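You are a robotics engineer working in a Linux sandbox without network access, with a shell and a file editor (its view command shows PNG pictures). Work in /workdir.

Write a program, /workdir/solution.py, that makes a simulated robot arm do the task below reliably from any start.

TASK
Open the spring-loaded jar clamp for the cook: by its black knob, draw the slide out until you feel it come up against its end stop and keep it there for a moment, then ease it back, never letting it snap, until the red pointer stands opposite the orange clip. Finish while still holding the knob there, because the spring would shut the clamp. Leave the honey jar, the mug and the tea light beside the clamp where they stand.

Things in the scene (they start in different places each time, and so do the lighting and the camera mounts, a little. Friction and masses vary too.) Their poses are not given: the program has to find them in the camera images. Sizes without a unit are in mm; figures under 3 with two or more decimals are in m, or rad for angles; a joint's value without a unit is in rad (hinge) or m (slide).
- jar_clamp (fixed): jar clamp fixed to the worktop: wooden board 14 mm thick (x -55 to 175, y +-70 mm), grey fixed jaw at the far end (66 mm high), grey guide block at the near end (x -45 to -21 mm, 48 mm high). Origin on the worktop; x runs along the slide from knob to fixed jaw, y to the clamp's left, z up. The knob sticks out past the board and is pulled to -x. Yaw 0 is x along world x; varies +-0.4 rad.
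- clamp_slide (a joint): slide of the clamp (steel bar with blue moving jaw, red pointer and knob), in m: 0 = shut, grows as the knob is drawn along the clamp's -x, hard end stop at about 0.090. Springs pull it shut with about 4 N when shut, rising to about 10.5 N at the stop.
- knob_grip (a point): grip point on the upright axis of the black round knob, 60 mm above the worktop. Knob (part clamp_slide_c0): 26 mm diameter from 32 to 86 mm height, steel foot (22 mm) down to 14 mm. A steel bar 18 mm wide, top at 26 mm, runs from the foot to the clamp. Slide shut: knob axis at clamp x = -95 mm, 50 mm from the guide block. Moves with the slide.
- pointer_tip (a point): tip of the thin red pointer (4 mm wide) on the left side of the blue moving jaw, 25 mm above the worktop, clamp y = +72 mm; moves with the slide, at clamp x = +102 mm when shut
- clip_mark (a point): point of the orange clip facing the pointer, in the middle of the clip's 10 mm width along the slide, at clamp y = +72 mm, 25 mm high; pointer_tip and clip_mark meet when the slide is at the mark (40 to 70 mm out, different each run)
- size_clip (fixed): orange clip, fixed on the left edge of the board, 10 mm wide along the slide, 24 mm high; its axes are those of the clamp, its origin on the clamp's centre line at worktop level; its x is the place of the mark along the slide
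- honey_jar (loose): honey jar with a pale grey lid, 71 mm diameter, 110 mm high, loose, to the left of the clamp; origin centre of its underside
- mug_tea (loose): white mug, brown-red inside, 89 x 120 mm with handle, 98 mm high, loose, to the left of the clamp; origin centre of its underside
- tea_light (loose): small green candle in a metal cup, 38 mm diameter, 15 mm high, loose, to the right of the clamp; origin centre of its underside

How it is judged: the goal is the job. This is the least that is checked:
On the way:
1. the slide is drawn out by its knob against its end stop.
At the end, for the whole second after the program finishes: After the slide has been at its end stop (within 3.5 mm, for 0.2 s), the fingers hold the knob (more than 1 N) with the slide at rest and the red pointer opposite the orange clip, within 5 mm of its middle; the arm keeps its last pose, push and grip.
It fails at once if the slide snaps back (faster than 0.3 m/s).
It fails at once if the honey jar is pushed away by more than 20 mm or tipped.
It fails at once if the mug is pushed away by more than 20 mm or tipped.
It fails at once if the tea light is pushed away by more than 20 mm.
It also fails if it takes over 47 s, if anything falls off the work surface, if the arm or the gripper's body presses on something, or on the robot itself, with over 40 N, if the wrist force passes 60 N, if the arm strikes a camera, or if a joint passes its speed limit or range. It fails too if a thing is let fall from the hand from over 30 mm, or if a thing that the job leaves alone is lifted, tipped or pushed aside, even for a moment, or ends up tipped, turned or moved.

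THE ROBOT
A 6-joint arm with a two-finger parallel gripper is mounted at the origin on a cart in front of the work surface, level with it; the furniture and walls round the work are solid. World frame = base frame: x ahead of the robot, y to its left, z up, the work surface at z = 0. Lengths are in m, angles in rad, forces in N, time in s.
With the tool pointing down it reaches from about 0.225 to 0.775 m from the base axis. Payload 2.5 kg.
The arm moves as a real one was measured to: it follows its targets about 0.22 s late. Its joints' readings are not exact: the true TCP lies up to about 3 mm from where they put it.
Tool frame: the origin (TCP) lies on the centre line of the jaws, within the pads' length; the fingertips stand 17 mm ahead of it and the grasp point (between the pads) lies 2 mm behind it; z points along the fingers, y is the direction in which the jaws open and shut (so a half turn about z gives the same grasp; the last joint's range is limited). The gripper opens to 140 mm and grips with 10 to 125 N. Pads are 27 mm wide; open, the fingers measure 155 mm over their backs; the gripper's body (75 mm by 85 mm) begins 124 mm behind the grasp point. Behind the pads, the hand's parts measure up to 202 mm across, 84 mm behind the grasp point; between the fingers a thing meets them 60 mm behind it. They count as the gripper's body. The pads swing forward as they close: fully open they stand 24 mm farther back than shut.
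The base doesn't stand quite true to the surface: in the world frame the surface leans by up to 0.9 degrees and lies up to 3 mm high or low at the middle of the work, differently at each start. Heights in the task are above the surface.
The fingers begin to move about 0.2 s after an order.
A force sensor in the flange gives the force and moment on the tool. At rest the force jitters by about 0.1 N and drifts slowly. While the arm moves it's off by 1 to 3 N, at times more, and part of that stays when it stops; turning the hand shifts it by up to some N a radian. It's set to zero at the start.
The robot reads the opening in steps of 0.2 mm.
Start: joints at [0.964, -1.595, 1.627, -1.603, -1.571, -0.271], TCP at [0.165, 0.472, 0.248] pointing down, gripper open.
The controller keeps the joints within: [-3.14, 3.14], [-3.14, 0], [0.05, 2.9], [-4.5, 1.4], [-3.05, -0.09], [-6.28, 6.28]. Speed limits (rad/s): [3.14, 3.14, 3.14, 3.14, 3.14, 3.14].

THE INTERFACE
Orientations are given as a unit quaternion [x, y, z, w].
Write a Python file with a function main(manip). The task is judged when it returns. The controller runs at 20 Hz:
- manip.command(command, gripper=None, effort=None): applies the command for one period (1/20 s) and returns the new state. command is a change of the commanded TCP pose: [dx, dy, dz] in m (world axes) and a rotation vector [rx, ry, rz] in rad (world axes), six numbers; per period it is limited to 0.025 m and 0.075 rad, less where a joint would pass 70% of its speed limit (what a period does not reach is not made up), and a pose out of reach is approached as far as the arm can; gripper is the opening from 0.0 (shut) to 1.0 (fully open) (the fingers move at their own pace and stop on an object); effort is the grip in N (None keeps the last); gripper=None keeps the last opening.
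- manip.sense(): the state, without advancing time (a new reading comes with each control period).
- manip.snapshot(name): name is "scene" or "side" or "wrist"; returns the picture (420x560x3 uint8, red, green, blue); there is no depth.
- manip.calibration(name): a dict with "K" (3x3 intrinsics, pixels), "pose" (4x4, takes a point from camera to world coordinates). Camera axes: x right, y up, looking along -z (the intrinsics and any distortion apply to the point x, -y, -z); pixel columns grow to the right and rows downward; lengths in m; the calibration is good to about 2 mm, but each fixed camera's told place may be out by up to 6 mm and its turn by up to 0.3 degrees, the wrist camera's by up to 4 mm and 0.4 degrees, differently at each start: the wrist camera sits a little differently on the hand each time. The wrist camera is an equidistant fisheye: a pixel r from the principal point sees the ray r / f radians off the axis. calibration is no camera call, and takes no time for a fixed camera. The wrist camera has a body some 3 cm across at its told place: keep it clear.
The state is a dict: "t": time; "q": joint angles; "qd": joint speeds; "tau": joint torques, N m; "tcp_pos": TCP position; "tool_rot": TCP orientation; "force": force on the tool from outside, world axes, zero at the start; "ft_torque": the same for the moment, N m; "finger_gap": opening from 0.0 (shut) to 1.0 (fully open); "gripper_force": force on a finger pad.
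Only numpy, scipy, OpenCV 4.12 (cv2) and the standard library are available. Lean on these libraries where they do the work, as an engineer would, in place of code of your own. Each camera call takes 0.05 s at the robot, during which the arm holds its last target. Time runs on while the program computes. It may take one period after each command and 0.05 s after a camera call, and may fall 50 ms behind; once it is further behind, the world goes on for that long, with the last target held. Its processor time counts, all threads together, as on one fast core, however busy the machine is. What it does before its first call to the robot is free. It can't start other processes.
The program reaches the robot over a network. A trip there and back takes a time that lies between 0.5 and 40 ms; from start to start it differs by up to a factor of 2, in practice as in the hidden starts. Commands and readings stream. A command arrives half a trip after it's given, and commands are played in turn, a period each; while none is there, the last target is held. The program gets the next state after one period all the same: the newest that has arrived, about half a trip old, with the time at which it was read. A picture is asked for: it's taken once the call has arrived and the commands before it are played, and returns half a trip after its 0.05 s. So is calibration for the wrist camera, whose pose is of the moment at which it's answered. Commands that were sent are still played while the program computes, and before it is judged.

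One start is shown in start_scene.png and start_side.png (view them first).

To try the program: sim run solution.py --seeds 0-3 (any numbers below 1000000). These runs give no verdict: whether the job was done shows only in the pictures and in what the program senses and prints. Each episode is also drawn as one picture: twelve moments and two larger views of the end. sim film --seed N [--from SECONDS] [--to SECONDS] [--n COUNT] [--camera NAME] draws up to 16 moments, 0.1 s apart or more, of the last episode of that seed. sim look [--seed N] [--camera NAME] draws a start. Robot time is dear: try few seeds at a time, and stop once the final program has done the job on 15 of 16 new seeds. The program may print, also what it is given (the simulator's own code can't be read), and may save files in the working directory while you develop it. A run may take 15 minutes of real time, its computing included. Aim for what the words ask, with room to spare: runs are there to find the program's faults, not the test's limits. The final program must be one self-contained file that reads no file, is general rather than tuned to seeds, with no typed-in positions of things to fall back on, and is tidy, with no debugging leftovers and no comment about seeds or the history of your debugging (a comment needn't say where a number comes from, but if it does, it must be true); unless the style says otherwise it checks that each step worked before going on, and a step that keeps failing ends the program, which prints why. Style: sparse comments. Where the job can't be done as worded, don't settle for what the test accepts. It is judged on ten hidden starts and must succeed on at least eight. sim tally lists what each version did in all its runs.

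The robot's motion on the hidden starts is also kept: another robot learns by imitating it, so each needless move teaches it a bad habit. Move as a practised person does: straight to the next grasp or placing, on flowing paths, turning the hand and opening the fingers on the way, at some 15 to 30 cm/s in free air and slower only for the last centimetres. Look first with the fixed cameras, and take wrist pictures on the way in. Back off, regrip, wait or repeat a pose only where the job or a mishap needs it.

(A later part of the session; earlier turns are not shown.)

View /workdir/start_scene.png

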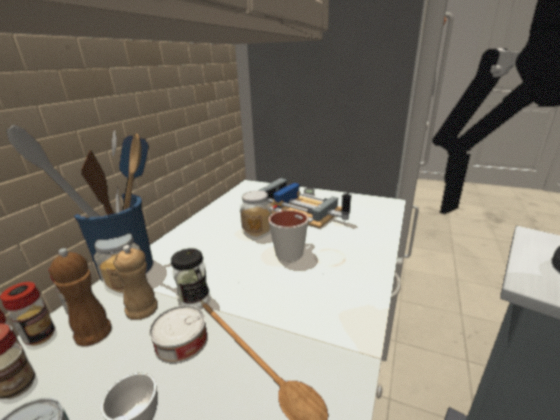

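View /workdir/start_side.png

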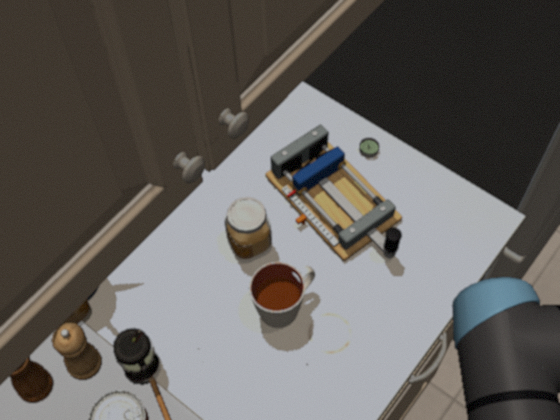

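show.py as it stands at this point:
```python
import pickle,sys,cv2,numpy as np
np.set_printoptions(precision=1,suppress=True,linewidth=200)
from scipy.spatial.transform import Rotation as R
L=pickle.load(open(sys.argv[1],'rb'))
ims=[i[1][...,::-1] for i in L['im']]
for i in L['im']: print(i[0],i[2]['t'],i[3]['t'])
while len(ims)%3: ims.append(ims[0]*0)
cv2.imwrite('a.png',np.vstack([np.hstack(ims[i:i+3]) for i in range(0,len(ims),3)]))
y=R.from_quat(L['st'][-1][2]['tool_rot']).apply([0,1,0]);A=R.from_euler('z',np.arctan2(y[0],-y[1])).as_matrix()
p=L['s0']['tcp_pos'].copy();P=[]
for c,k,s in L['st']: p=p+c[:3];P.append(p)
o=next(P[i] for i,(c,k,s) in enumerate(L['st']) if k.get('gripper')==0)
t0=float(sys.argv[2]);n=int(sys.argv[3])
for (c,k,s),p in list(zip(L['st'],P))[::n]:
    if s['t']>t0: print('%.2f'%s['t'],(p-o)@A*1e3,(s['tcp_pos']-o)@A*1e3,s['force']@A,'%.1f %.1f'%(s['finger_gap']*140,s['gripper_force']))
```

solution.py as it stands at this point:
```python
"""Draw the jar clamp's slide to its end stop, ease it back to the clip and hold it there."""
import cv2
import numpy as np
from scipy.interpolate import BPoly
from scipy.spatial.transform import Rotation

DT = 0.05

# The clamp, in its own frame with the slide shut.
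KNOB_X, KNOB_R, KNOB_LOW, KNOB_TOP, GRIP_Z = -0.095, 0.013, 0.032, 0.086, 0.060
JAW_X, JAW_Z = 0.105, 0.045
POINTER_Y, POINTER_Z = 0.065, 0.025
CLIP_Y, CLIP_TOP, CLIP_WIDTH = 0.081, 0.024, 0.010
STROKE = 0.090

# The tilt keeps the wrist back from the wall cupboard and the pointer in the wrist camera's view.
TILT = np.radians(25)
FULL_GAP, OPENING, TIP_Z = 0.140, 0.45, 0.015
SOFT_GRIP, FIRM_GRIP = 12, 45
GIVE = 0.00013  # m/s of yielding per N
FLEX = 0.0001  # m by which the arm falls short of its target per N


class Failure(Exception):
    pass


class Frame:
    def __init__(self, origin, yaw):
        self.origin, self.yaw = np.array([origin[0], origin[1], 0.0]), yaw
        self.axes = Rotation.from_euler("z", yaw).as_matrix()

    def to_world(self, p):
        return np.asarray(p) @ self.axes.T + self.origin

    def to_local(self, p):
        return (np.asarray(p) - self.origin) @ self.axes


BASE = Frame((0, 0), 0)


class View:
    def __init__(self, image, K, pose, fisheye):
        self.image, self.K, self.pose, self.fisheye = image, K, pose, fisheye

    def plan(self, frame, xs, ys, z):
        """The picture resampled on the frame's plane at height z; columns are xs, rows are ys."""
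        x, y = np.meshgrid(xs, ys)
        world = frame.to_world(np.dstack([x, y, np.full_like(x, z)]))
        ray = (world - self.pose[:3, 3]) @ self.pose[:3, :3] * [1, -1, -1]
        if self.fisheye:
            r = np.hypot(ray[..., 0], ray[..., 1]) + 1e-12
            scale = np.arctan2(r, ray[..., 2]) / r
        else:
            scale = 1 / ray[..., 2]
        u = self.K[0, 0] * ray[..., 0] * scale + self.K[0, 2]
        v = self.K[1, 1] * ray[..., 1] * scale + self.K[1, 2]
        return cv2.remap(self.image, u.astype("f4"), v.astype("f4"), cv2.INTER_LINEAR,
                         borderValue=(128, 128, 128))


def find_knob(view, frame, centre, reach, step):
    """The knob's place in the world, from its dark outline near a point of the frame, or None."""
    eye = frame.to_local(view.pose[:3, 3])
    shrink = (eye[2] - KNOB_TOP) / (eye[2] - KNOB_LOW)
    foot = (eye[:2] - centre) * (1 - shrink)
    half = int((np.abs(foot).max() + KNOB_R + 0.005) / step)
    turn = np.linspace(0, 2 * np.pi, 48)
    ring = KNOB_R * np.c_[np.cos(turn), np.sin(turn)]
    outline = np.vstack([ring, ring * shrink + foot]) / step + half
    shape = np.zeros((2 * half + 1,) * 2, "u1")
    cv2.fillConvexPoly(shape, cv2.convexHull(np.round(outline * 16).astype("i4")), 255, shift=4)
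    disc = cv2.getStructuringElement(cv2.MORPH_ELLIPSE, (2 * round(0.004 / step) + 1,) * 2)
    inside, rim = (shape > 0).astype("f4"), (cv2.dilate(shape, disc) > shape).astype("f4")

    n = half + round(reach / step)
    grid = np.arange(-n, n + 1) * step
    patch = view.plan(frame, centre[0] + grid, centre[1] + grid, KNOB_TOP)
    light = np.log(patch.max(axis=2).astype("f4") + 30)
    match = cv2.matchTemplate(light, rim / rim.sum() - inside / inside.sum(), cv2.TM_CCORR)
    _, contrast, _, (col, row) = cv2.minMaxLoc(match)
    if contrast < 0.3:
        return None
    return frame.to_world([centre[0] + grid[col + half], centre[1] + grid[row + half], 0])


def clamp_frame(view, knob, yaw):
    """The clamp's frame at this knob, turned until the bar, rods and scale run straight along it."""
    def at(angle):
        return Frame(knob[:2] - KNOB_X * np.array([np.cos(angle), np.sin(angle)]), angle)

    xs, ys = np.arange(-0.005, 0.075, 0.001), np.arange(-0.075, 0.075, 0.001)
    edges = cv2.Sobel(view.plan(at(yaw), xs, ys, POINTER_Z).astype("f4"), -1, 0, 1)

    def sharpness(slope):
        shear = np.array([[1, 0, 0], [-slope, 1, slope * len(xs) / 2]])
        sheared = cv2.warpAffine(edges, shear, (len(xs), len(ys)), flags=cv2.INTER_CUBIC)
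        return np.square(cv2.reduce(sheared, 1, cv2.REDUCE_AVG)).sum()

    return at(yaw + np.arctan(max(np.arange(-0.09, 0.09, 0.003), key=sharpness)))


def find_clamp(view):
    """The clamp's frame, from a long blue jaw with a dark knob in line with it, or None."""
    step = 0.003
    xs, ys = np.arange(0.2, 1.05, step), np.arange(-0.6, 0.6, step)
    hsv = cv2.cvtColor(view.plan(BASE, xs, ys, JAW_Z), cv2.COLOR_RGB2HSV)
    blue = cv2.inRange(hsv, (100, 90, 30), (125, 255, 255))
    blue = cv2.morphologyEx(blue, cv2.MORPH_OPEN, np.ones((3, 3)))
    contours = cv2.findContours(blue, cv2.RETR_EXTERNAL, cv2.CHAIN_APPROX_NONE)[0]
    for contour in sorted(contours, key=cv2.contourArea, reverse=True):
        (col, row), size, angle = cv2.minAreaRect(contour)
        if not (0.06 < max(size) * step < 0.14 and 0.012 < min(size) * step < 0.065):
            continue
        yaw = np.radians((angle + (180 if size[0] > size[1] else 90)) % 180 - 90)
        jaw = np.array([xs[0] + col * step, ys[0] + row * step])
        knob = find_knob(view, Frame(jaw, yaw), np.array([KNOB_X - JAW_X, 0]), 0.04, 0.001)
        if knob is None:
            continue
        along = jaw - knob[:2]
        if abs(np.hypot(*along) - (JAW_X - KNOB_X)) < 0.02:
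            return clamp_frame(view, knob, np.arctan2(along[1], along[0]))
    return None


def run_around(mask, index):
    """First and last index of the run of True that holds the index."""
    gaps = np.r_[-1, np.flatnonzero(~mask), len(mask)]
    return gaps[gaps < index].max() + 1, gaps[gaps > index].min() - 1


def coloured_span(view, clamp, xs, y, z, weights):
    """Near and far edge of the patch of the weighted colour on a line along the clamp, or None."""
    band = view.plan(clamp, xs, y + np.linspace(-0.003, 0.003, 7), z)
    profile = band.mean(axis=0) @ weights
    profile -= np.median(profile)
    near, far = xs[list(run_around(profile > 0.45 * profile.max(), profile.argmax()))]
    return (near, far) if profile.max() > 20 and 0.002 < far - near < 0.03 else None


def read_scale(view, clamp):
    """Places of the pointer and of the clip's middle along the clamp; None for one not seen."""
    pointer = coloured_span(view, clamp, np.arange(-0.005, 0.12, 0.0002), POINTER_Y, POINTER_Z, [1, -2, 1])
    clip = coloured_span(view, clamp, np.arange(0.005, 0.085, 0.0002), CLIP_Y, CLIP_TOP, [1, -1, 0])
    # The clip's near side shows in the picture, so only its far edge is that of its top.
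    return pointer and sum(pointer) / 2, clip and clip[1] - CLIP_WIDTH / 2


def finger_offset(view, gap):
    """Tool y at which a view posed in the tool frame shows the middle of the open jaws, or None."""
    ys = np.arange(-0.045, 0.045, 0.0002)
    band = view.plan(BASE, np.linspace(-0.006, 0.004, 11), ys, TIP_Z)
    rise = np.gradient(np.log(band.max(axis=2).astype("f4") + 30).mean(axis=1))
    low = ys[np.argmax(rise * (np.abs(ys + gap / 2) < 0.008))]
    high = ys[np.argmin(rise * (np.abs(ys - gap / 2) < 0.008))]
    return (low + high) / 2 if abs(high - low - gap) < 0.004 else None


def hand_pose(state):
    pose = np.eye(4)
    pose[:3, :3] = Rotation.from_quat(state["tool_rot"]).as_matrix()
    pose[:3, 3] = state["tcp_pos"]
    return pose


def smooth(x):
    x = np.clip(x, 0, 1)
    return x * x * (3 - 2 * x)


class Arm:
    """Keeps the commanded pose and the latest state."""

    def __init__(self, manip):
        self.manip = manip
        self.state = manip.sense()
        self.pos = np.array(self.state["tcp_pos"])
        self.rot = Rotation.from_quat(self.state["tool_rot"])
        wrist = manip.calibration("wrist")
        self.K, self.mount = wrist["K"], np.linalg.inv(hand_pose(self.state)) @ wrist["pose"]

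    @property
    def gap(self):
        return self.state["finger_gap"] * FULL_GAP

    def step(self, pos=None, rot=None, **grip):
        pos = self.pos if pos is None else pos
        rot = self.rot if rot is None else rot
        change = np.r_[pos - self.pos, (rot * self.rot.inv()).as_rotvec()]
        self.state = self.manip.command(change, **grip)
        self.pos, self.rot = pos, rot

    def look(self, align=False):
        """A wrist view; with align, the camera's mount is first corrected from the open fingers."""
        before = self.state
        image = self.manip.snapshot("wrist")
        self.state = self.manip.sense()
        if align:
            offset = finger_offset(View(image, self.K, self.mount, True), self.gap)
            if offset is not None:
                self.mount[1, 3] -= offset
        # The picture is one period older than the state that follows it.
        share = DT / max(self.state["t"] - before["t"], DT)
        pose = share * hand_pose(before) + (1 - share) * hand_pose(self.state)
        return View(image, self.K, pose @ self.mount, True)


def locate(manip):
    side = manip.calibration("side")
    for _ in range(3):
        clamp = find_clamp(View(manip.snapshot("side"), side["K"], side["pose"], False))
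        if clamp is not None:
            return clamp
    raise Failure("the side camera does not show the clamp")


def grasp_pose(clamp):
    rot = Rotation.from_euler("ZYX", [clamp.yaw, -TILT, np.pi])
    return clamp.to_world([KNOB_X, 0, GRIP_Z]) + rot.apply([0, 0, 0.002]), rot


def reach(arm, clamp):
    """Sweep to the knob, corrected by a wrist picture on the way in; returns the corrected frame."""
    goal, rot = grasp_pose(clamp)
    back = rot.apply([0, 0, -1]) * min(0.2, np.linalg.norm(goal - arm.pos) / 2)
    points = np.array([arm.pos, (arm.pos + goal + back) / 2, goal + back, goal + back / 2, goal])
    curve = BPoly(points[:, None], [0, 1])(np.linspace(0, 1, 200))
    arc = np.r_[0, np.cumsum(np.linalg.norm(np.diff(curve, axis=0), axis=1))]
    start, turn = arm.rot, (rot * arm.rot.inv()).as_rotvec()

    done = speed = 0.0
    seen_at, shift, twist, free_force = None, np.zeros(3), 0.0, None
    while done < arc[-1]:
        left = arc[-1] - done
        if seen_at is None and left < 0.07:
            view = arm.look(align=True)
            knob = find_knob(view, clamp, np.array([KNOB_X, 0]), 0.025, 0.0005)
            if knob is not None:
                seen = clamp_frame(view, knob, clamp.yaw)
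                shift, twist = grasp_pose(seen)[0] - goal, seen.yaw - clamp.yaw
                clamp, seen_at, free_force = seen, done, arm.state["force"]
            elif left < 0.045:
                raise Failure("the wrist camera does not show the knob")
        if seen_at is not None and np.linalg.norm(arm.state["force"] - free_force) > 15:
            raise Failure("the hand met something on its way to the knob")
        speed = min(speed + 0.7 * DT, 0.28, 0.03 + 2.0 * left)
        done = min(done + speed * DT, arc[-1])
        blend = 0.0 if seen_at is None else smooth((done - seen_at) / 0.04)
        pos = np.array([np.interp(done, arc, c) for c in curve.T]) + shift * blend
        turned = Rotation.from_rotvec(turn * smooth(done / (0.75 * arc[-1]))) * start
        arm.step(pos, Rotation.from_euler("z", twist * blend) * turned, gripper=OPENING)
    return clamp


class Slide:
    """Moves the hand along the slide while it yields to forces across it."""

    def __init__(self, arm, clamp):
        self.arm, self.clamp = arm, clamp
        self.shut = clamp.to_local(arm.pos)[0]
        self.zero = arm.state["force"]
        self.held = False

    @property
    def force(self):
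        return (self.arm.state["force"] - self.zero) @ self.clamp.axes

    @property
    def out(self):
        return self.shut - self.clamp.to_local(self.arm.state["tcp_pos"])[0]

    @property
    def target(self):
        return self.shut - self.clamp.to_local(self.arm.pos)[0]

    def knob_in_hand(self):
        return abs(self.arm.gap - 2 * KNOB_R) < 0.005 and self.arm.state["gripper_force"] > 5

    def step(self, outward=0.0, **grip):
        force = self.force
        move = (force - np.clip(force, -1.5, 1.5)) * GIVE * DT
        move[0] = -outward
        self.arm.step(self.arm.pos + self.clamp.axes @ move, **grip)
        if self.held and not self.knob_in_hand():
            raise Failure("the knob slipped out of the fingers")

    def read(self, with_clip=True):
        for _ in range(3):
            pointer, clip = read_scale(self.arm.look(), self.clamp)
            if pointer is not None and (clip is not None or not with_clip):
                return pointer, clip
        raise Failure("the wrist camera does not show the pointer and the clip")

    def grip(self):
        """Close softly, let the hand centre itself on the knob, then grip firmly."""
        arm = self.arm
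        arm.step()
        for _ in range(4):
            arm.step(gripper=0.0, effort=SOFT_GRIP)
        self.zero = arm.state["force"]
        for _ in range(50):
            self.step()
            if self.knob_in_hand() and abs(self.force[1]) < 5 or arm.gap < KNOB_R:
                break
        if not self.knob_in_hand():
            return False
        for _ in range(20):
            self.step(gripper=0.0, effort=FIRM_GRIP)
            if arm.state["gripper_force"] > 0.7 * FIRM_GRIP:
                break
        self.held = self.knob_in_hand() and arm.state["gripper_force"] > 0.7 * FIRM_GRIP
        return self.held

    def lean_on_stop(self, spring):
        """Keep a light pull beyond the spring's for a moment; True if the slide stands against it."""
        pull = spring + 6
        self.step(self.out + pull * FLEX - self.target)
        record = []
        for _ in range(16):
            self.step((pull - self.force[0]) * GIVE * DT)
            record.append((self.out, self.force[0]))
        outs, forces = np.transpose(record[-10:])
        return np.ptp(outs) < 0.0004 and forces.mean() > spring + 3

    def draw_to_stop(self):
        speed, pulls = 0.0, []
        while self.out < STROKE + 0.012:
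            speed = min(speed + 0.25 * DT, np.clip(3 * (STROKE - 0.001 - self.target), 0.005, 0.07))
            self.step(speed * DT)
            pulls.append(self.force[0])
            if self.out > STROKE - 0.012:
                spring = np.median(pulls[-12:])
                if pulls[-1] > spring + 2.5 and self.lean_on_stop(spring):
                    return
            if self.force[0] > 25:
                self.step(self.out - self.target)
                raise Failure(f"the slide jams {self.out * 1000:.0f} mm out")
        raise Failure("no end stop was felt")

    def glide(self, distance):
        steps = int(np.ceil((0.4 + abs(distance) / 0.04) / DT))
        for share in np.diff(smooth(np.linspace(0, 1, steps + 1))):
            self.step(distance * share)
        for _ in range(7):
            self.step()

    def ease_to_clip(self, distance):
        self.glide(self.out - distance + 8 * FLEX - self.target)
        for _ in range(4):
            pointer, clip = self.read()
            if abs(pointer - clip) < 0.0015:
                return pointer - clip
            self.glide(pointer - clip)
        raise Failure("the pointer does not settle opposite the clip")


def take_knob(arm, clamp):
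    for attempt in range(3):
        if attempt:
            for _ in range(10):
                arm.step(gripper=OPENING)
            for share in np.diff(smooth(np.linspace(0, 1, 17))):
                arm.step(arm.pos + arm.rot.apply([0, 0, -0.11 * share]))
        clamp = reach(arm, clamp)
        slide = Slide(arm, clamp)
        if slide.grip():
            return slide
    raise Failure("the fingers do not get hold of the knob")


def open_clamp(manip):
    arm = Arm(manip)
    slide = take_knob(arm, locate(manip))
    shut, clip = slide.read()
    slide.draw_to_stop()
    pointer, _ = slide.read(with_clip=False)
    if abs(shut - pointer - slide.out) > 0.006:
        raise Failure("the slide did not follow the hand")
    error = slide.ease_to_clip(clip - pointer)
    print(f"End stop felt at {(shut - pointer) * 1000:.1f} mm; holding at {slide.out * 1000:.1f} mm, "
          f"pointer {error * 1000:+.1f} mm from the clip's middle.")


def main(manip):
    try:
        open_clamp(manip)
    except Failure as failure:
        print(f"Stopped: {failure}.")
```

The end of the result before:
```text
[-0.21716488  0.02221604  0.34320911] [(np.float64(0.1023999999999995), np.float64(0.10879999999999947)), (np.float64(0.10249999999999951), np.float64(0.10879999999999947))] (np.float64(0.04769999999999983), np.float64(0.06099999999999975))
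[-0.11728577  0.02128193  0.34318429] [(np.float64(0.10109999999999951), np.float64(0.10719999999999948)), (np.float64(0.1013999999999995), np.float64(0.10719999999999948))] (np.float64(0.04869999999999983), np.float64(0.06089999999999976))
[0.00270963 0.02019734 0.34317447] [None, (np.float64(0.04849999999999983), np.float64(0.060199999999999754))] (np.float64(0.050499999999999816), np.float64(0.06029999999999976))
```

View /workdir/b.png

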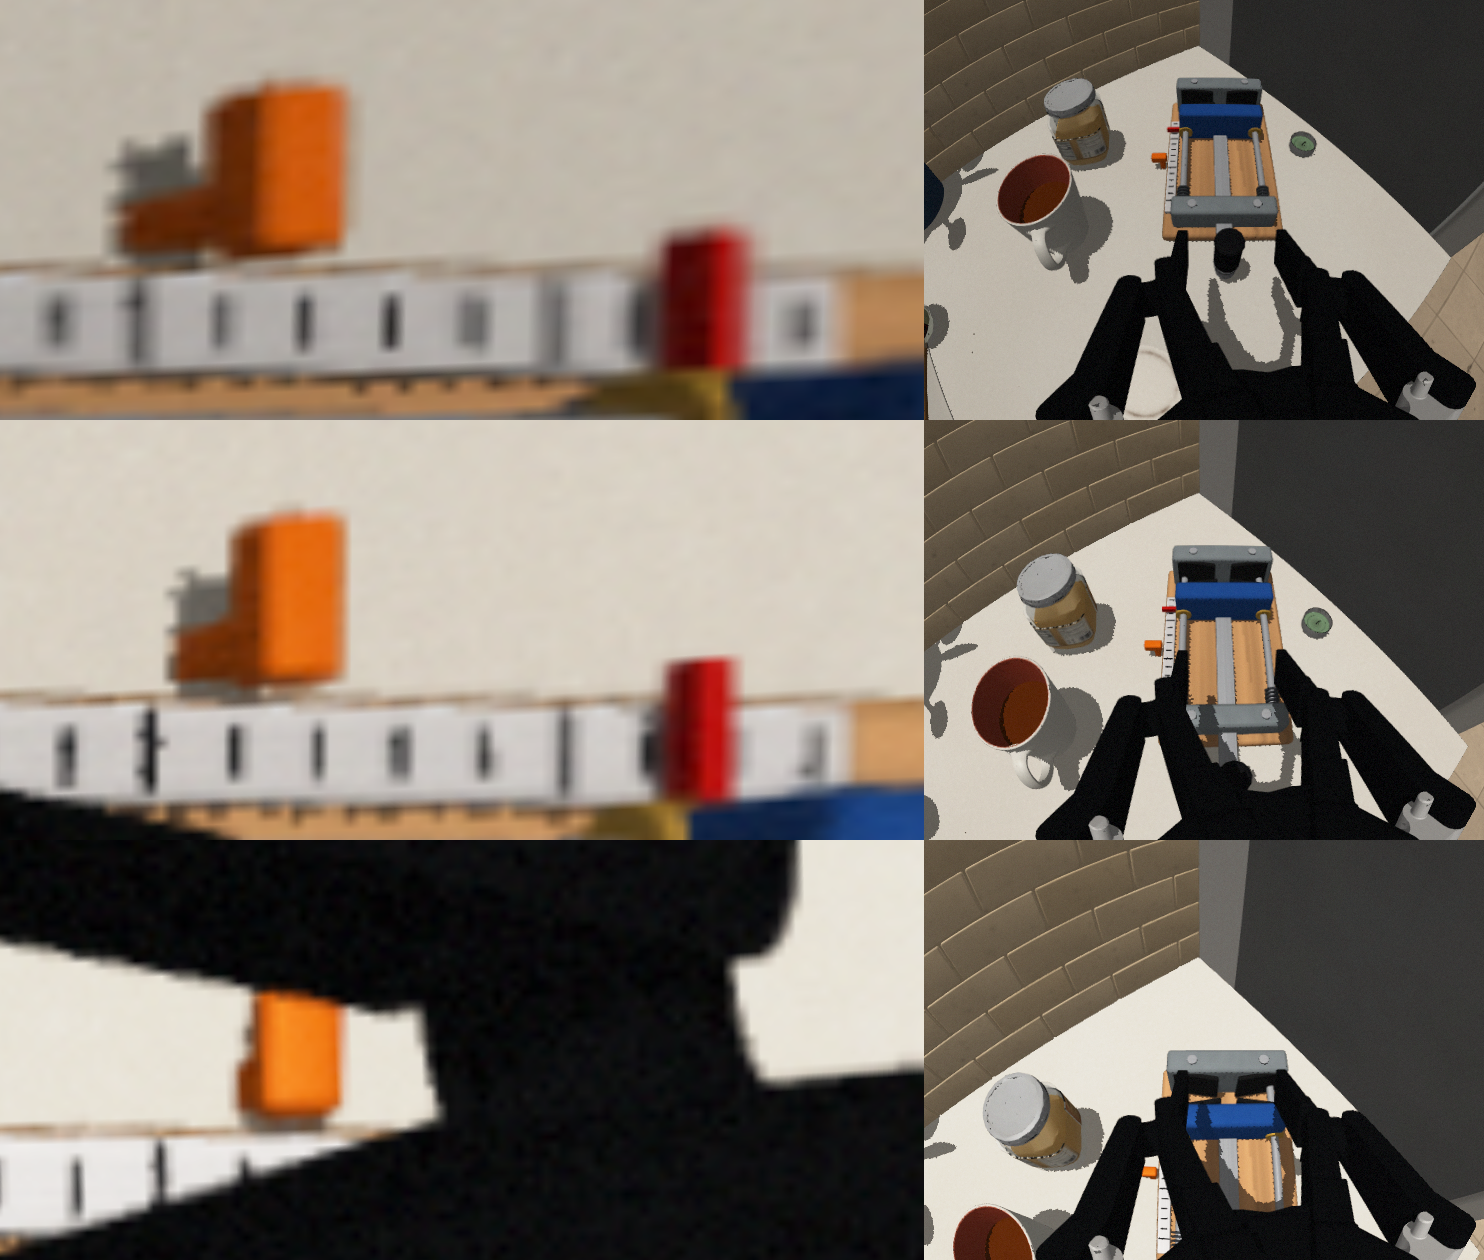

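```bash
cd /workdir; sed -i 's/0.081, 0.024, 0.010/0.081, 0.0215, 0.010/' solution.py; cat solution.py wrap.py > dev.py; sim run dev.py --seeds 1-2
```

```text
seed 1: ran (11.27 s)
  peaks (forces smoothed over 0.04 s; joint_speed as a share of its limit): {'wrist_N': 38.89, 'joint_speed': 0.23}
  printed:
    End stop felt at 90.0 mm; holding at 63.1 mm, pointer -0.8 mm from the clip's middle.
    /workdir/data/r_153150.pkl
seed 2: ran (11.51 s)
  peaks (forces smoothed over 0.04 s; joint_speed as a share of its limit): {'wrist_N': 31.68, 'joint_speed': 0.31}
  printed:
    End stop felt at 90.9 mm; holding at 52.9 mm, pointer +0.6 mm from the clip's middle.
    /workdir/data/r_139607.pkl
seed 1 drawn, picture: /workdir/pics/film_10_1.png
seed 2 drawn, picture: /workdir/pics/film_10_2.png
2 run
```

```bash
cd /workdir; python3 show.py data/r_139607.pkl 2.8 1 | awk 'NR<32 || ($1>6.3 && $1<8.6)'; python3 show.py data/r_153150.pkl 2.8 1
```

View /workdir/a.png

```text
side 0.0083 0.0583
wrist 2.1083 2.175
wrist 3.525 3.5833
wrist 8.3333 8.4
wrist 10.15 10.2083
2.83 [-2.4  0.   5.2] [-8.2  0.7 17.6] [-3.6 -2.6 -0.6] 62.9 0.0
2.88 [-1.5  0.   3.3] [-6.8  0.5 14.5] [-3.3 -2.  -0.6] 62.9 0.0
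2.92 [-0.8  0.   1.6] [-5.5  0.3 11.7] [-3.3 -1.6 -0.6] 62.9 0.0
2.98 [-0.   0.   0.1] [-4.3  0.2  9.2] [-2.6 -2.3 -0.2] 62.9 0.0
3.02 [0. 0. 0.] [-3.2  0.2  7. ] [-2.5 -2.6 -0.4] 62.9 0.0
3.08 [0. 0. 0.] [-2.3  0.1  4.9] [-2.7 -2.5 -0.2] 62.9 0.0
3.12 [0. 0. 0.] [-1.6  0.   3.4] [-2.8 -2.2 -0.4] 62.9 0.0
3.17 [0. 0. 0.] [-1.1  0.   2.3] [-2.6 -2.2  0.1] 62.9 0.0
3.23 [0. 0. 0.] [-0.7 -0.   1.5] [-2.7 -2.5  0.1] 62.9 0.0
3.27 [0. 0. 0.] [-0.5 -0.   0.9] [-2.8 -2.4 -0.1] 62.9 0.0
3.33 [0. 0. 0.] [-0.3 -0.   0.6] [-2.4 -2.4  0.5] 55.2 0.0
3.38 [0. 0. 0.] [-0.2 -0.   0.4] [-2.4 -2.2  0.5] 42.8 0.0
3.42 [0. 0. 0.] [-0.1 -0.   0.2] [-2.2 -2.3  0.3] 30.2 0.0
3.48 [0. 0. 0.] [-0.1 -0.3  0.2] [-10.1  -6.9   8.2] 25.4 16.4
3.52 [-0. -0.  0.] [-0.1 -0.3  0.3] [-14.8 -10.1  11.8] 24.3 48.9
3.63 [-0.6 -0.1  0.1] [-0.1 -0.3  0.4] [-15.   -9.7  12.4] 24.3 49.0
3.68 [-1.9 -0.1  0.2] [-0.1 -0.3  0.4] [-13.8  -9.9  11.6] 24.3 48.8
3.73 [-3.8 -0.1  0.3] [-0.2 -0.2  0.4] [-8.  -8.2  7. ] 24.3 48.1
3.78 [-6.3 -0.1  0.3] [-0.4 -0.3  0.4] [ 2.3 -4.9 -1.2] 24.3 46.9
3.83 [-9.4 -0.1  0.3] [-1.1 -0.3  0.4] [ 2.1 -4.4 -1. ] 24.3 46.9
3.88 [-12.9  -0.1   0.3] [-2.3 -0.3  0.4] [ 2.4 -3.9 -1.2] 24.3 46.8
3.93 [-16.4  -0.    0.3] [-4.1 -0.3  0.4] [ 2.9 -3.6 -2.3] 24.3 46.7
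3.98 [-19.9   0.    0.3] [-6.4 -0.3  0.4] [ 3.2 -3.2 -3. ] 24.3 46.7
4.03 [-23.4   0.1   0.3] [-9.  -0.2  0.4] [ 4.  -3.7 -3.7] 24.3 46.7
4.08 [-26.9   0.1   0.3] [-12.   -0.2   0.4] [ 3.7 -3.7 -3.3] 24.3 46.6
4.13 [-30.4   0.1   0.2] [-15.1  -0.1   0.4] [ 3.2 -3.6 -3.5] 24.3 46.6
6.33 [-91.8   0.9  -0.4] [-89.7   1.    0.4] [ 9.  -0.7 -2.5] 24.3 46.3
6.38 [-92.    0.9  -0.4] [-90.    1.    0.4] [ 8.7 -0.7 -2.4] 24.3 46.3
6.43 [-92.3   0.9  -0.4] [-90.2   1.    0.4] [ 8.8 -0.8 -2.3] 24.3 46.3
6.48 [-92.5   0.9  -0.4] [-90.5   1.    0.4] [ 8.4 -0.8 -2.4] 24.3 46.3
6.53 [-92.8   0.9  -0.4] [-90.7   1.    0.4] [14.6  0.4 -7. ] 24.3 45.9
6.58 [-92.4   0.9  -0.4] [-90.7   1.    0.4] [ 20.4   1.9 -12. ] 24.2 45.4
6.63 [-92.3   0.9  -0.5] [-90.8   1.    0.4] [ 24.2   3.2 -15.1] 24.2 45.0
6.68 [-92.3   0.9  -0.6] [-90.8   1.    0.4] [ 25.2   3.6 -15.6] 24.2 45.0
6.73 [-92.2   1.   -0.7] [-90.8   1.    0.4] [ 24.9   3.2 -14.6] 24.2 44.9
6.78 [-92.1   1.   -0.8] [-90.8   1.    0.4] [ 23.7   2.5 -13.2] 24.2 45.1
6.83 [-92.1   1.   -0.8] [-90.8   1.    0.4] [ 21.6   2.1 -10.9] 24.2 45.4
6.88 [-92.    1.   -0.9] [-90.8   1.    0.4] [19.5  1.2 -8.6] 24.2 45.7
6.93 [-92.    1.1  -1. ] [-90.7   1.    0.3] [16.9  0.1 -5.8] 24.2 46.1
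6.98 [-92.    1.1  -1. ] [-90.7   1.1   0.3] [14.6 -0.7 -3.6] 24.2 46.4
7.03 [-92.    1.1  -1. ] [-90.7   1.1   0.3] [12.4 -1.5 -1.7] 24.2 46.7
7.08 [-92.    1.1  -1. ] [-90.7   1.1   0.3] [10.7 -2.2  0.1] 24.2 46.9
7.13 [-92.    1.1  -1. ] [-90.6   1.1   0.3] [ 9.7 -2.9  1.1] 24.2 47.0
7.18 [-92.1   1.1  -1. ] [-90.6   1.1   0.3] [ 8.9 -3.2  2. ] 24.2 47.1
7.23 [-92.1   1.1  -1. ] [-90.6   1.1   0.3] [ 8.9 -3.5  2.2] 24.2 47.1
7.28 [-92.1   1.1  -1. ] [-90.7   1.1   0.3] [ 8.7 -3.4  2.1] 24.2 47.1
7.33 [-92.2   1.1  -1. ] [-90.7   1.1   0.3] [ 9.2 -3.1  1.7] 24.2 47.1
7.38 [-92.2   1.1  -1. ] [-90.7   1.1   0.3] [10.  -2.9  1.4] 24.2 47.1
7.43 [-92.5   1.1  -1. ] [-90.7   1.1   0.3] [10.4 -2.9  1. ] 24.2 47.1
7.48 [-92.7   1.1  -1. ] [-90.7   1.1   0.3] [11.4 -2.3 -0. ] 24.2 47.0
7.53 [-92.4   1.1  -1. ] [-90.7   1.1   0.3] [14.1 -2.  -1.6] 24.2 46.7
7.58 [-92.4   1.1  -1. ] [-90.8   1.1   0.3] [16.4 -1.  -3.8] 24.2 46.4
7.63 [-92.4   1.1  -1. ] [-90.8   1.1   0.3] [16.9 -1.1 -4.4] 24.2 46.4
7.68 [-92.4   1.1  -1. ] [-90.8   1.1   0.3] [17.1 -1.3 -4.2] 24.2 46.3
7.73 [-92.4   1.1  -1. ] [-90.8   1.1   0.3] [16.9 -1.  -4. ] 24.2 46.3
7.78 [-92.4   1.1  -1. ] [-90.8   1.1   0.3] [16.4 -1.3 -3.6] 24.2 46.3
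7.83 [-92.4   1.1  -1.1] [-90.8   1.1   0.3] [16.2 -1.3 -3.2] 24.2 46.3
7.88 [-92.4   1.1  -1.1] [-90.8   1.1   0.3] [15.6 -1.6 -2.9] 24.2 46.3
7.93 [-92.3   1.1  -1.1] [-90.7   1.1   0.3] [15.2 -1.8 -2.2] 24.2 46.3
7.98 [-92.3   1.1  -1.1] [-90.7   1.1   0.3] [15.  -1.8 -2.1] 24.2 46.4
8.03 [-92.3   1.1  -1.1] [-90.7   1.1   0.3] [14.6 -1.9 -1.3] 24.2 46.4
8.08 [-92.3   1.1  -1.1] [-90.7   1.1   0.3] [14.1 -2.  -1.2] 24.2 46.5
8.13 [-92.3   1.1  -1.1] [-90.7   1.1   0.3] [14.1 -2.2 -1.1] 24.2 46.5
8.18 [-92.3   1.1  -1.1] [-90.7   1.1   0.3] [14.2 -2.5 -1. ] 24.2 46.6
8.23 [-92.4   1.1  -1.1] [-90.7   1.1   0.3] [13.9 -2.2 -0.8] 24.2 46.6
8.28 [-92.4   1.1  -1.1] [-90.7   1.1   0.3] [14.1 -2.2 -0.9] 24.2 46.6
8.33 [-92.4   1.1  -1.1] [-90.7   1.1   0.3] [13.8 -2.5 -1.1] 24.2 46.6
8.45 [-92.2   1.1  -1.1] [-90.7   1.1   0.3] [14.  -2.3 -1. ] 24.2 46.6
8.50 [-91.8   1.1  -1.1] [-90.7   1.1   0.3] [13.8 -2.2 -0.9] 24.2 46.6
8.55 [-91.1   1.1  -1.1] [-90.7   1.1   0.3] [12.4 -2.8  0.2] 24.2 46.8
side 0.0 0.0583
wrist 2.2083 2.2583
wrist 3.5583 3.6083
wrist 8.3583 8.4167
wrist 9.9167 9.9667
2.81 [-3.8  0.   8.2] [-10.6   0.1  22. ] [-6.6  1.1 -1.3] 62.9 0.0
2.86 [-2.8  0.   6. ] [-8.8  0.1 18.5] [-6.5  1.1 -2.3] 62.9 0.0
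2.91 [-1.9  0.   4.1] [-7.3  0.  15.4] [-7.2  1.  -2. ] 62.9 0.0
2.96 [-1.1  0.   2.3] [-5.9  0.  12.5] [-7.6  1.1 -1.5] 62.9 0.0
3.01 [-0.3  0.   0.7] [-4.7  0.   9.9] [-7.2  1.4 -1.6] 62.9 0.0
3.06 [0. 0. 0.] [-3.5  0.   7.5] [-6.6  0.8 -1.6] 62.9 0.0
3.11 [0. 0. 0.] [-2.6  0.   5.5] [-6.8  0.9 -2.2] 62.9 0.0
3.16 [0. 0. 0.] [-1.8  0.   3.8] [-6.3  0.7 -2.1] 62.9 0.0
3.21 [0. 0. 0.] [-1.3  0.   2.5] [-6.2  0.7 -2.4] 62.9 0.0
3.26 [0. 0. 0.] [-0.8  0.   1.7] [-6.2  0.9 -2. ] 62.9 0.0
3.31 [0. 0. 0.] [-0.6  0.   1.1] [-6.8  1.3 -2. ] 62.9 0.0
3.36 [0. 0. 0.] [-0.4  0.   0.7] [-7.1  1.5 -1.9] 53.2 0.0
3.41 [0. 0. 0.] [-0.2  0.   0.4] [-6.8  1.  -1.5] 40.6 0.0
3.46 [0. 0. 0.] [-0.2  0.   0.3] [-7.1  1.  -1.4] 28.2 0.0
3.51 [0. 0. 0.] [-0.1 -0.2  0.3] [-13.4   1.    4.4] 25.4 17.2
3.56 [0. 0. 0.] [-0.1 -0.2  0.4] [-18.5   1.4   9.5] 24.3 49.2
3.66 [-0.6  0.   0.1] [-0.1 -0.2  0.4] [-19.4   1.6   9.8] 24.3 49.3
3.71 [-1.9  0.   0.2] [-0.1 -0.2  0.4] [-17.    1.6   8.1] 24.3 49.0
3.76 [-3.7  0.   0.2] [-0.2 -0.2  0.4] [-8.9  0.4  1.6] 24.3 48.2
3.81 [-6.2  0.   0.2] [-0.5 -0.2  0.4] [-1.6 -0.  -3.9] 24.3 47.3
3.86 [-9.4  0.   0.2] [-1.3 -0.2  0.5] [-1.4 -0.1 -3.4] 24.3 47.4
3.91 [-12.9   0.    0.2] [-2.7 -0.2  0.4] [-1.7 -0.  -3.3] 24.3 47.3
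3.96 [-16.4   0.    0.2] [-4.6 -0.2  0.4] [-1.4  0.  -4. ] 24.3 47.3
4.01 [-19.9   0.    0.2] [-6.9 -0.2  0.4] [-1.2  0.5 -4.3] 24.3 47.3
4.06 [-23.4   0.    0.2] [-9.5 -0.2  0.5] [-0.4  0.3 -4. ] 24.3 47.3
4.11 [-26.9   0.    0.2] [-12.5  -0.1   0.5] [ 0.3  0.3 -4.3] 24.3 47.3
4.16 [-30.4   0.    0.2] [-15.6  -0.1   0.5] [-0.3  0.4 -3.5] 24.3 47.3
4.21 [-33.9   0.    0.2] [-18.8  -0.1   0.6] [-0.1  0.  -4.2] 24.3 47.2
4.26 [-37.4   0.    0.2] [-22.2  -0.1   0.6] [-0.1  0.2 -3.4] 24.3 47.2
4.31 [-40.9   0.    0.2] [-25.5  -0.1   0.6] [ 0.7  0.7 -3.8] 24.3 47.2
4.36 [-44.4   0.    0.2] [-29.   -0.1   0.7] [ 0.7  1.3 -3.4] 24.3 47.2
4.41 [-47.9   0.    0.2] [-32.4  -0.    0.7] [ 0.5  1.5 -2.6] 24.3 47.2
4.46 [-51.4   0.    0.2] [-35.8  -0.    0.7] [ 0.8  1.2 -2.9] 24.3 47.2
4.51 [-54.9   0.    0.2] [-39.3   0.    0.8] [ 1.3  1.6 -3.3] 24.3 47.2
4.56 [-58.4   0.    0.2] [-42.8   0.    0.8] [ 1.8  2.1 -2.8] 24.3 47.2
4.61 [-61.9   0.    0.2] [-46.2   0.    0.8] [ 1.7  1.9 -2.2] 24.3 47.2
4.66 [-65.4   0.    0.2] [-49.7   0.1   0.9] [ 2.   1.9 -2.9] 24.3 47.2
4.71 [-68.9   0.    0.2] [-53.1   0.1   0.9] [ 2.5  1.7 -3.1] 24.3 47.2
4.76 [-71.9   0.    0.2] [-56.6   0.1   0.9] [ 2.6  2.3 -1.9] 24.3 47.2
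4.81 [-74.5   0.    0.2] [-60.    0.1   1. ] [ 2.9  2.9 -1.8] 24.3 47.2
4.86 [-76.6   0.    0.2] [-63.4   0.1   1. ] [ 3.1  2.8 -1.7] 24.3 47.2
4.91 [-78.5   0.    0.2] [-66.5   0.2   1. ] [ 2.5  3.  -1.9] 24.3 47.2
4.96 [-80.1   0.    0.2] [-69.3   0.2   1.1] [ 2.4  2.7 -1.8] 24.3 47.2
5.01 [-81.4   0.    0.2] [-71.8   0.2   1.1] [ 3.   3.4 -1.2] 24.3 47.2
5.06 [-82.5   0.    0.2] [-74.1   0.2   1.1] [ 3.1  3.7 -0.9] 24.3 47.2
5.11 [-83.5   0.    0.2] [-76.    0.2   1.1] [ 3.8  3.5 -0.4] 24.3 47.2
5.16 [-84.3   0.1   0.2] [-77.8   0.2   1.1] [ 3.7  3.4 -0.2] 24.3 47.2
5.21 [-85.    0.1   0.2] [-79.2   0.2   1.2] [ 4.2  3.6 -0.3] 24.3 47.2
5.26 [-85.6   0.1   0.2] [-80.5   0.2   1.2] [ 4.   4.2 -0.6] 24.3 47.2
5.31 [-86.1   0.1   0.2] [-81.5   0.2   1.2] [3.9 3.8 0.1] 24.3 47.2
5.36 [-86.6   0.1   0.2] [-82.5   0.2   1.3] [4.  3.3 0.4] 24.3 47.2
5.41 [-86.9   0.1   0.2] [-83.3   0.2   1.3] [3.8 3.  0.5] 24.3 47.2
5.46 [-87.2   0.1   0.2] [-84.    0.2   1.3] [4.  3.1 0.6] 24.3 47.2
5.51 [-87.5   0.1   0.2] [-84.5   0.2   1.3] [4.1 3.1 0.6] 24.3 47.3
5.56 [-87.8   0.1   0.2] [-85.    0.2   1.3] [4.5 3.  0.7] 24.3 47.3
5.61 [-88.    0.1   0.2] [-85.5   0.2   1.3] [4.  3.4 0.7] 24.3 47.3
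5.66 [-88.3   0.1   0.3] [-85.8   0.2   1.3] [3.8 3.4 0.9] 24.3 47.3
5.71 [-88.5   0.1   0.3] [-86.2   0.2   1.3] [4.  3.2 0.5] 24.3 47.3
5.76 [-88.8   0.1   0.3] [-86.5   0.2   1.3] [4.  3.3 0.7] 24.3 47.3
5.81 [-89.    0.1   0.3] [-86.8   0.2   1.3] [3.9 3.  0.7] 24.3 47.3
5.86 [-89.3   0.1   0.3] [-87.    0.2   1.3] [4.1 2.8 0.5] 24.3 47.3
5.91 [-89.5   0.1   0.3] [-87.3   0.2   1.3] [4.1 3.3 0.4] 24.3 47.3
5.96 [-89.8   0.1   0.3] [-87.6   0.2   1.3] [4.  3.3 0.5] 24.3 47.3
6.01 [-90.    0.1   0.3] [-87.8   0.2   1.4] [3.9 3.3 0.5] 24.3 47.3
6.06 [-90.3   0.1   0.3] [-88.1   0.3   1.4] [4.1 2.9 0.4] 24.3 47.3
6.11 [-90.5   0.1   0.3] [-88.3   0.3   1.4] [4.1 3.4 0.4] 24.3 47.3
6.16 [-90.8   0.1   0.3] [-88.6   0.3   1.4] [4.4 3.1 0.2] 24.3 47.3
6.21 [-91.    0.1   0.3] [-88.8   0.3   1.4] [4.1 3.3 0.4] 24.3 47.3
6.26 [-91.3   0.1   0.3] [-89.1   0.3   1.4] [4.  3.6 0.2] 24.3 47.3
6.31 [-91.5   0.1   0.3] [-89.3   0.3   1.4] [4.1 3.3 0.3] 24.3 47.2
6.36 [-91.8   0.1   0.3] [-89.6   0.3   1.4] [ 4.1  3.5 -0. ] 24.3 47.3
6.41 [-92.    0.1   0.3] [-89.8   0.3   1.4] [3.9 3.3 0.3] 24.3 47.3
6.46 [-92.3   0.1   0.3] [-90.1   0.3   1.4] [3.9 3.5 0.1] 24.3 47.3
6.51 [-92.5   0.1   0.4] [-90.3   0.3   1.4] [4.6 2.9 0.1] 24.3 47.3
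6.56 [-92.8   0.1   0.4] [-90.6   0.3   1.4] [ 4.8  2.9 -0.2] 24.3 47.2
6.61 [-93.    0.1   0.4] [-90.7   0.3   1.4] [ 16.8   1.6 -10.1] 24.3 46.0
6.66 [-92.4   0.1   0.3] [-90.8   0.3   1.5] [ 24.9   0.5 -16.4] 24.3 45.1
6.71 [-92.3   0.1   0.2] [-90.9   0.3   1.5] [ 29.7  -0.  -19.7] 24.3 44.6
6.76 [-92.2   0.1   0.1] [-90.9   0.3   1.5] [ 29.1   0.3 -18.7] 24.3 44.7
6.81 [-92.1   0.1   0. ] [-90.9   0.3   1.4] [ 26.8   0.8 -16.4] 24.3 44.9
6.86 [-92.    0.1  -0.1] [-90.8   0.3   1.4] [ 22.8   1.6 -12.6] 24.3 45.4
6.91 [-91.9   0.1  -0.1] [-90.8   0.3   1.4] [17.8  2.3 -8.1] 24.3 46.0
6.96 [-91.8   0.1  -0.1] [-90.7   0.3   1.3] [13.2  3.3 -3.7] 24.3 46.6
7.01 [-91.8   0.2  -0.1] [-90.7   0.3   1.3] [8.7 3.5 0.3] 24.3 47.1
7.06 [-91.8   0.2  -0.1] [-90.6   0.3   1.3] [5.2 4.3 3.2] 24.3 47.6
7.11 [-91.9   0.2  -0.1] [-90.6   0.3   1.3] [4.2 4.5 4.5] 24.3 47.8
7.16 [-91.9   0.2  -0.1] [-90.5   0.3   1.3] [4.1 4.2 4. ] 24.3 47.8
7.21 [-91.9   0.2  -0.1] [-90.5   0.3   1.3] [3.9 4.  4.3] 24.3 47.8
7.26 [-92.    0.2  -0. ] [-90.5   0.3   1.3] [4.1 4.1 4. ] 24.3 47.7
7.31 [-92.    0.2   0. ] [-90.5   0.3   1.3] [4.9 4.1 3.8] 24.3 47.7
7.36 [-92.    0.2   0. ] [-90.6   0.3   1.3] [4.5 3.8 3.5] 24.3 47.7
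7.41 [-92.1   0.2   0.1] [-90.6   0.3   1.3] [4.6 3.5 3.3] 24.3 47.7
7.46 [-92.1   0.2   0.1] [-90.6   0.3   1.3] [6.1 3.2 1.9] 24.3 47.5
7.51 [-92.4   0.2   0.1] [-90.6   0.3   1.3] [7.7 3.  0.1] 24.3 47.3
7.56 [-92.3   0.2   0.1] [-90.7   0.3   1.4] [10.4  2.4 -2.2] 24.3 47.1
7.61 [-92.3   0.2   0.1] [-90.7   0.3   1.4] [13.5  2.1 -4.8] 24.3 46.7
7.66 [-92.3   0.2   0.1] [-90.7   0.3   1.4] [15.3  1.7 -6.4] 24.3 46.5
7.71 [-92.3   0.2   0.1] [-90.8   0.3   1.4] [17.2  1.4 -7.6] 24.3 46.3
7.76 [-92.2   0.2   0. ] [-90.8   0.3   1.4] [17.6  1.1 -8.2] 24.3 46.2
7.81 [-92.2   0.2   0. ] [-90.8   0.3   1.4] [17.6  1.4 -7.8] 24.3 46.2
7.86 [-92.1   0.2  -0. ] [-90.8   0.3   1.4] [16.6  1.3 -6.9] 24.3 46.2
7.91 [-92.1   0.2  -0. ] [-90.7   0.3   1.4] [15.4  1.6 -5.7] 24.3 46.3
7.96 [-92.1   0.2  -0.1] [-90.7   0.3   1.4] [13.5  1.9 -4.5] 24.3 46.5
8.01 [-92.    0.2  -0.1] [-90.7   0.3   1.3] [12.   2.4 -2.6] 24.3 46.7
8.06 [-92.    0.2  -0.1] [-90.7   0.3   1.3] [10.3  2.9 -1.1] 24.3 46.9
8.11 [-92.    0.2  -0.1] [-90.7   0.3   1.3] [ 9.2  2.8 -0.3] 24.3 47.0
8.16 [-92.    0.2  -0.1] [-90.7   0.3   1.3] [8.6 3.2 0.5] 24.3 47.2
8.21 [-92.    0.2  -0. ] [-90.7   0.3   1.3] [7.5 3.2 1. ] 24.3 47.2
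8.26 [-92.1   0.2  -0. ] [-90.6   0.3   1.3] [7.3 3.  1.4] 24.3 47.3
8.31 [-92.1   0.2  -0. ] [-90.6   0.3   1.3] [7.4 3.2 1.5] 24.3 47.3
8.36 [-92.1   0.2  -0. ] [-90.7   0.3   1.3] [7.7 2.8 1. ] 24.3 47.3
8.47 [-91.9   0.2  -0. ] [-90.7   0.3   1.3] [8.7 2.7 0.1] 24.3 47.3
8.52 [-91.5   0.2  -0. ] [-90.7   0.3   1.3] [8.2 2.9 0.5] 24.3 47.2
8.57 [-90.8   0.2   0. ] [-90.6   0.3   1.3] [5.6 3.3 2.2] 24.3 47.4
8.62 [-89.8   0.2   0. ] [-90.5   0.3   1.3] [3.6 3.6 3.8] 24.3 47.7
8.67 [-88.7   0.2   0. ] [-90.2   0.3   1.3] [3.3 3.4 3.5] 24.3 47.7
8.72 [-87.3   0.2   0.1] [-89.8   0.3   1.3] [3.2 3.2 3. ] 24.3 47.7
8.77 [-85.8   0.2   0.1] [-89.1   0.3   1.3] [3.6 2.9 2.8] 24.3 47.7
8.82 [-84.2   0.2   0.1] [-88.3   0.3   1.3] [2.8 2.7 2.4] 24.3 47.7
8.87 [-82.5   0.2   0.1] [-87.2   0.3   1.2] [2.5 2.8 2.3] 24.3 47.6
8.92 [-80.7   0.2   0.2] [-86.1   0.3   1.2] [2.1 3.  1.5] 24.3 47.6
8.97 [-78.9   0.2   0.2] [-84.7   0.3   1.2] [2.4 2.5 0.9] 24.3 47.6
9.02 [-77.    0.2   0.2] [-83.2   0.3   1.2] [2.4 2.  0.4] 24.3 47.6
9.07 [-75.2   0.2   0.2] [-81.7   0.3   1.2] [2.5 2.2 0.6] 24.3 47.6
9.12 [-73.4   0.2   0.2] [-80.    0.3   1.2] [1.9 1.7 0.7] 24.3 47.6
9.17 [-71.7   0.2   0.2] [-78.3   0.3   1.2] [1.9 1.6 0.3] 24.3 47.6
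9.22 [-70.1   0.2   0.2] [-76.6   0.2   1.1] [2.2 2.  0.5] 24.3 47.6
9.27 [-68.6   0.2   0.2] [-74.9   0.2   1.1] [ 2.1  2.3 -0.6] 24.3 47.5
9.32 [-67.3   0.2   0.2] [-73.2   0.2   1.1] [ 1.9  2.3 -0.4] 24.3 47.5
9.37 [-66.1   0.2   0.2] [-71.6   0.2   1.1] [ 1.7  1.3 -0.3] 24.3 47.5
9.42 [-65.2   0.2   0.2] [-70.    0.2   1.1] [ 1.6  1.7 -0.9] 24.3 47.5
9.47 [-64.5   0.2   0.2] [-68.6   0.2   1.1] [ 1.8  1.3 -0.8] 24.3 47.5
9.52 [-64.    0.2   0.2] [-67.3   0.2   1. ] [ 1.6  1.4 -0.4] 24.3 47.5
9.57 [-63.8   0.2   0.2] [-66.2   0.2   1. ] [ 1.7  1.2 -0.4] 24.3 47.5
9.62 [-63.8   0.2   0.2] [-65.3   0.2   1. ] [ 1.6  1.6 -0.3] 24.3 47.5
9.67 [-63.8   0.2   0.2] [-64.5   0.2   1.1] [ 1.8  1.2 -0.2] 24.3 47.5
9.72 [-63.8   0.2   0.2] [-64.    0.2   1.1] [1.7 1.3 0.1] 24.3 47.5
9.77 [-63.8   0.2   0.2] [-63.7   0.2   1.1] [1.4 1.3 0.4] 24.3 47.6
9.82 [-63.8   0.2   0.2] [-63.4   0.2   1.1] [1.1 1.4 0.1] 24.3 47.6
9.87 [-63.8   0.2   0.2] [-63.3   0.2   1.1] [ 1.   1.1 -0.2] 24.3 47.6
9.92 [-63.8   0.2   0.2] [-63.2   0.2   1.1] [ 0.7  1.2 -0.3] 24.3 47.6
```

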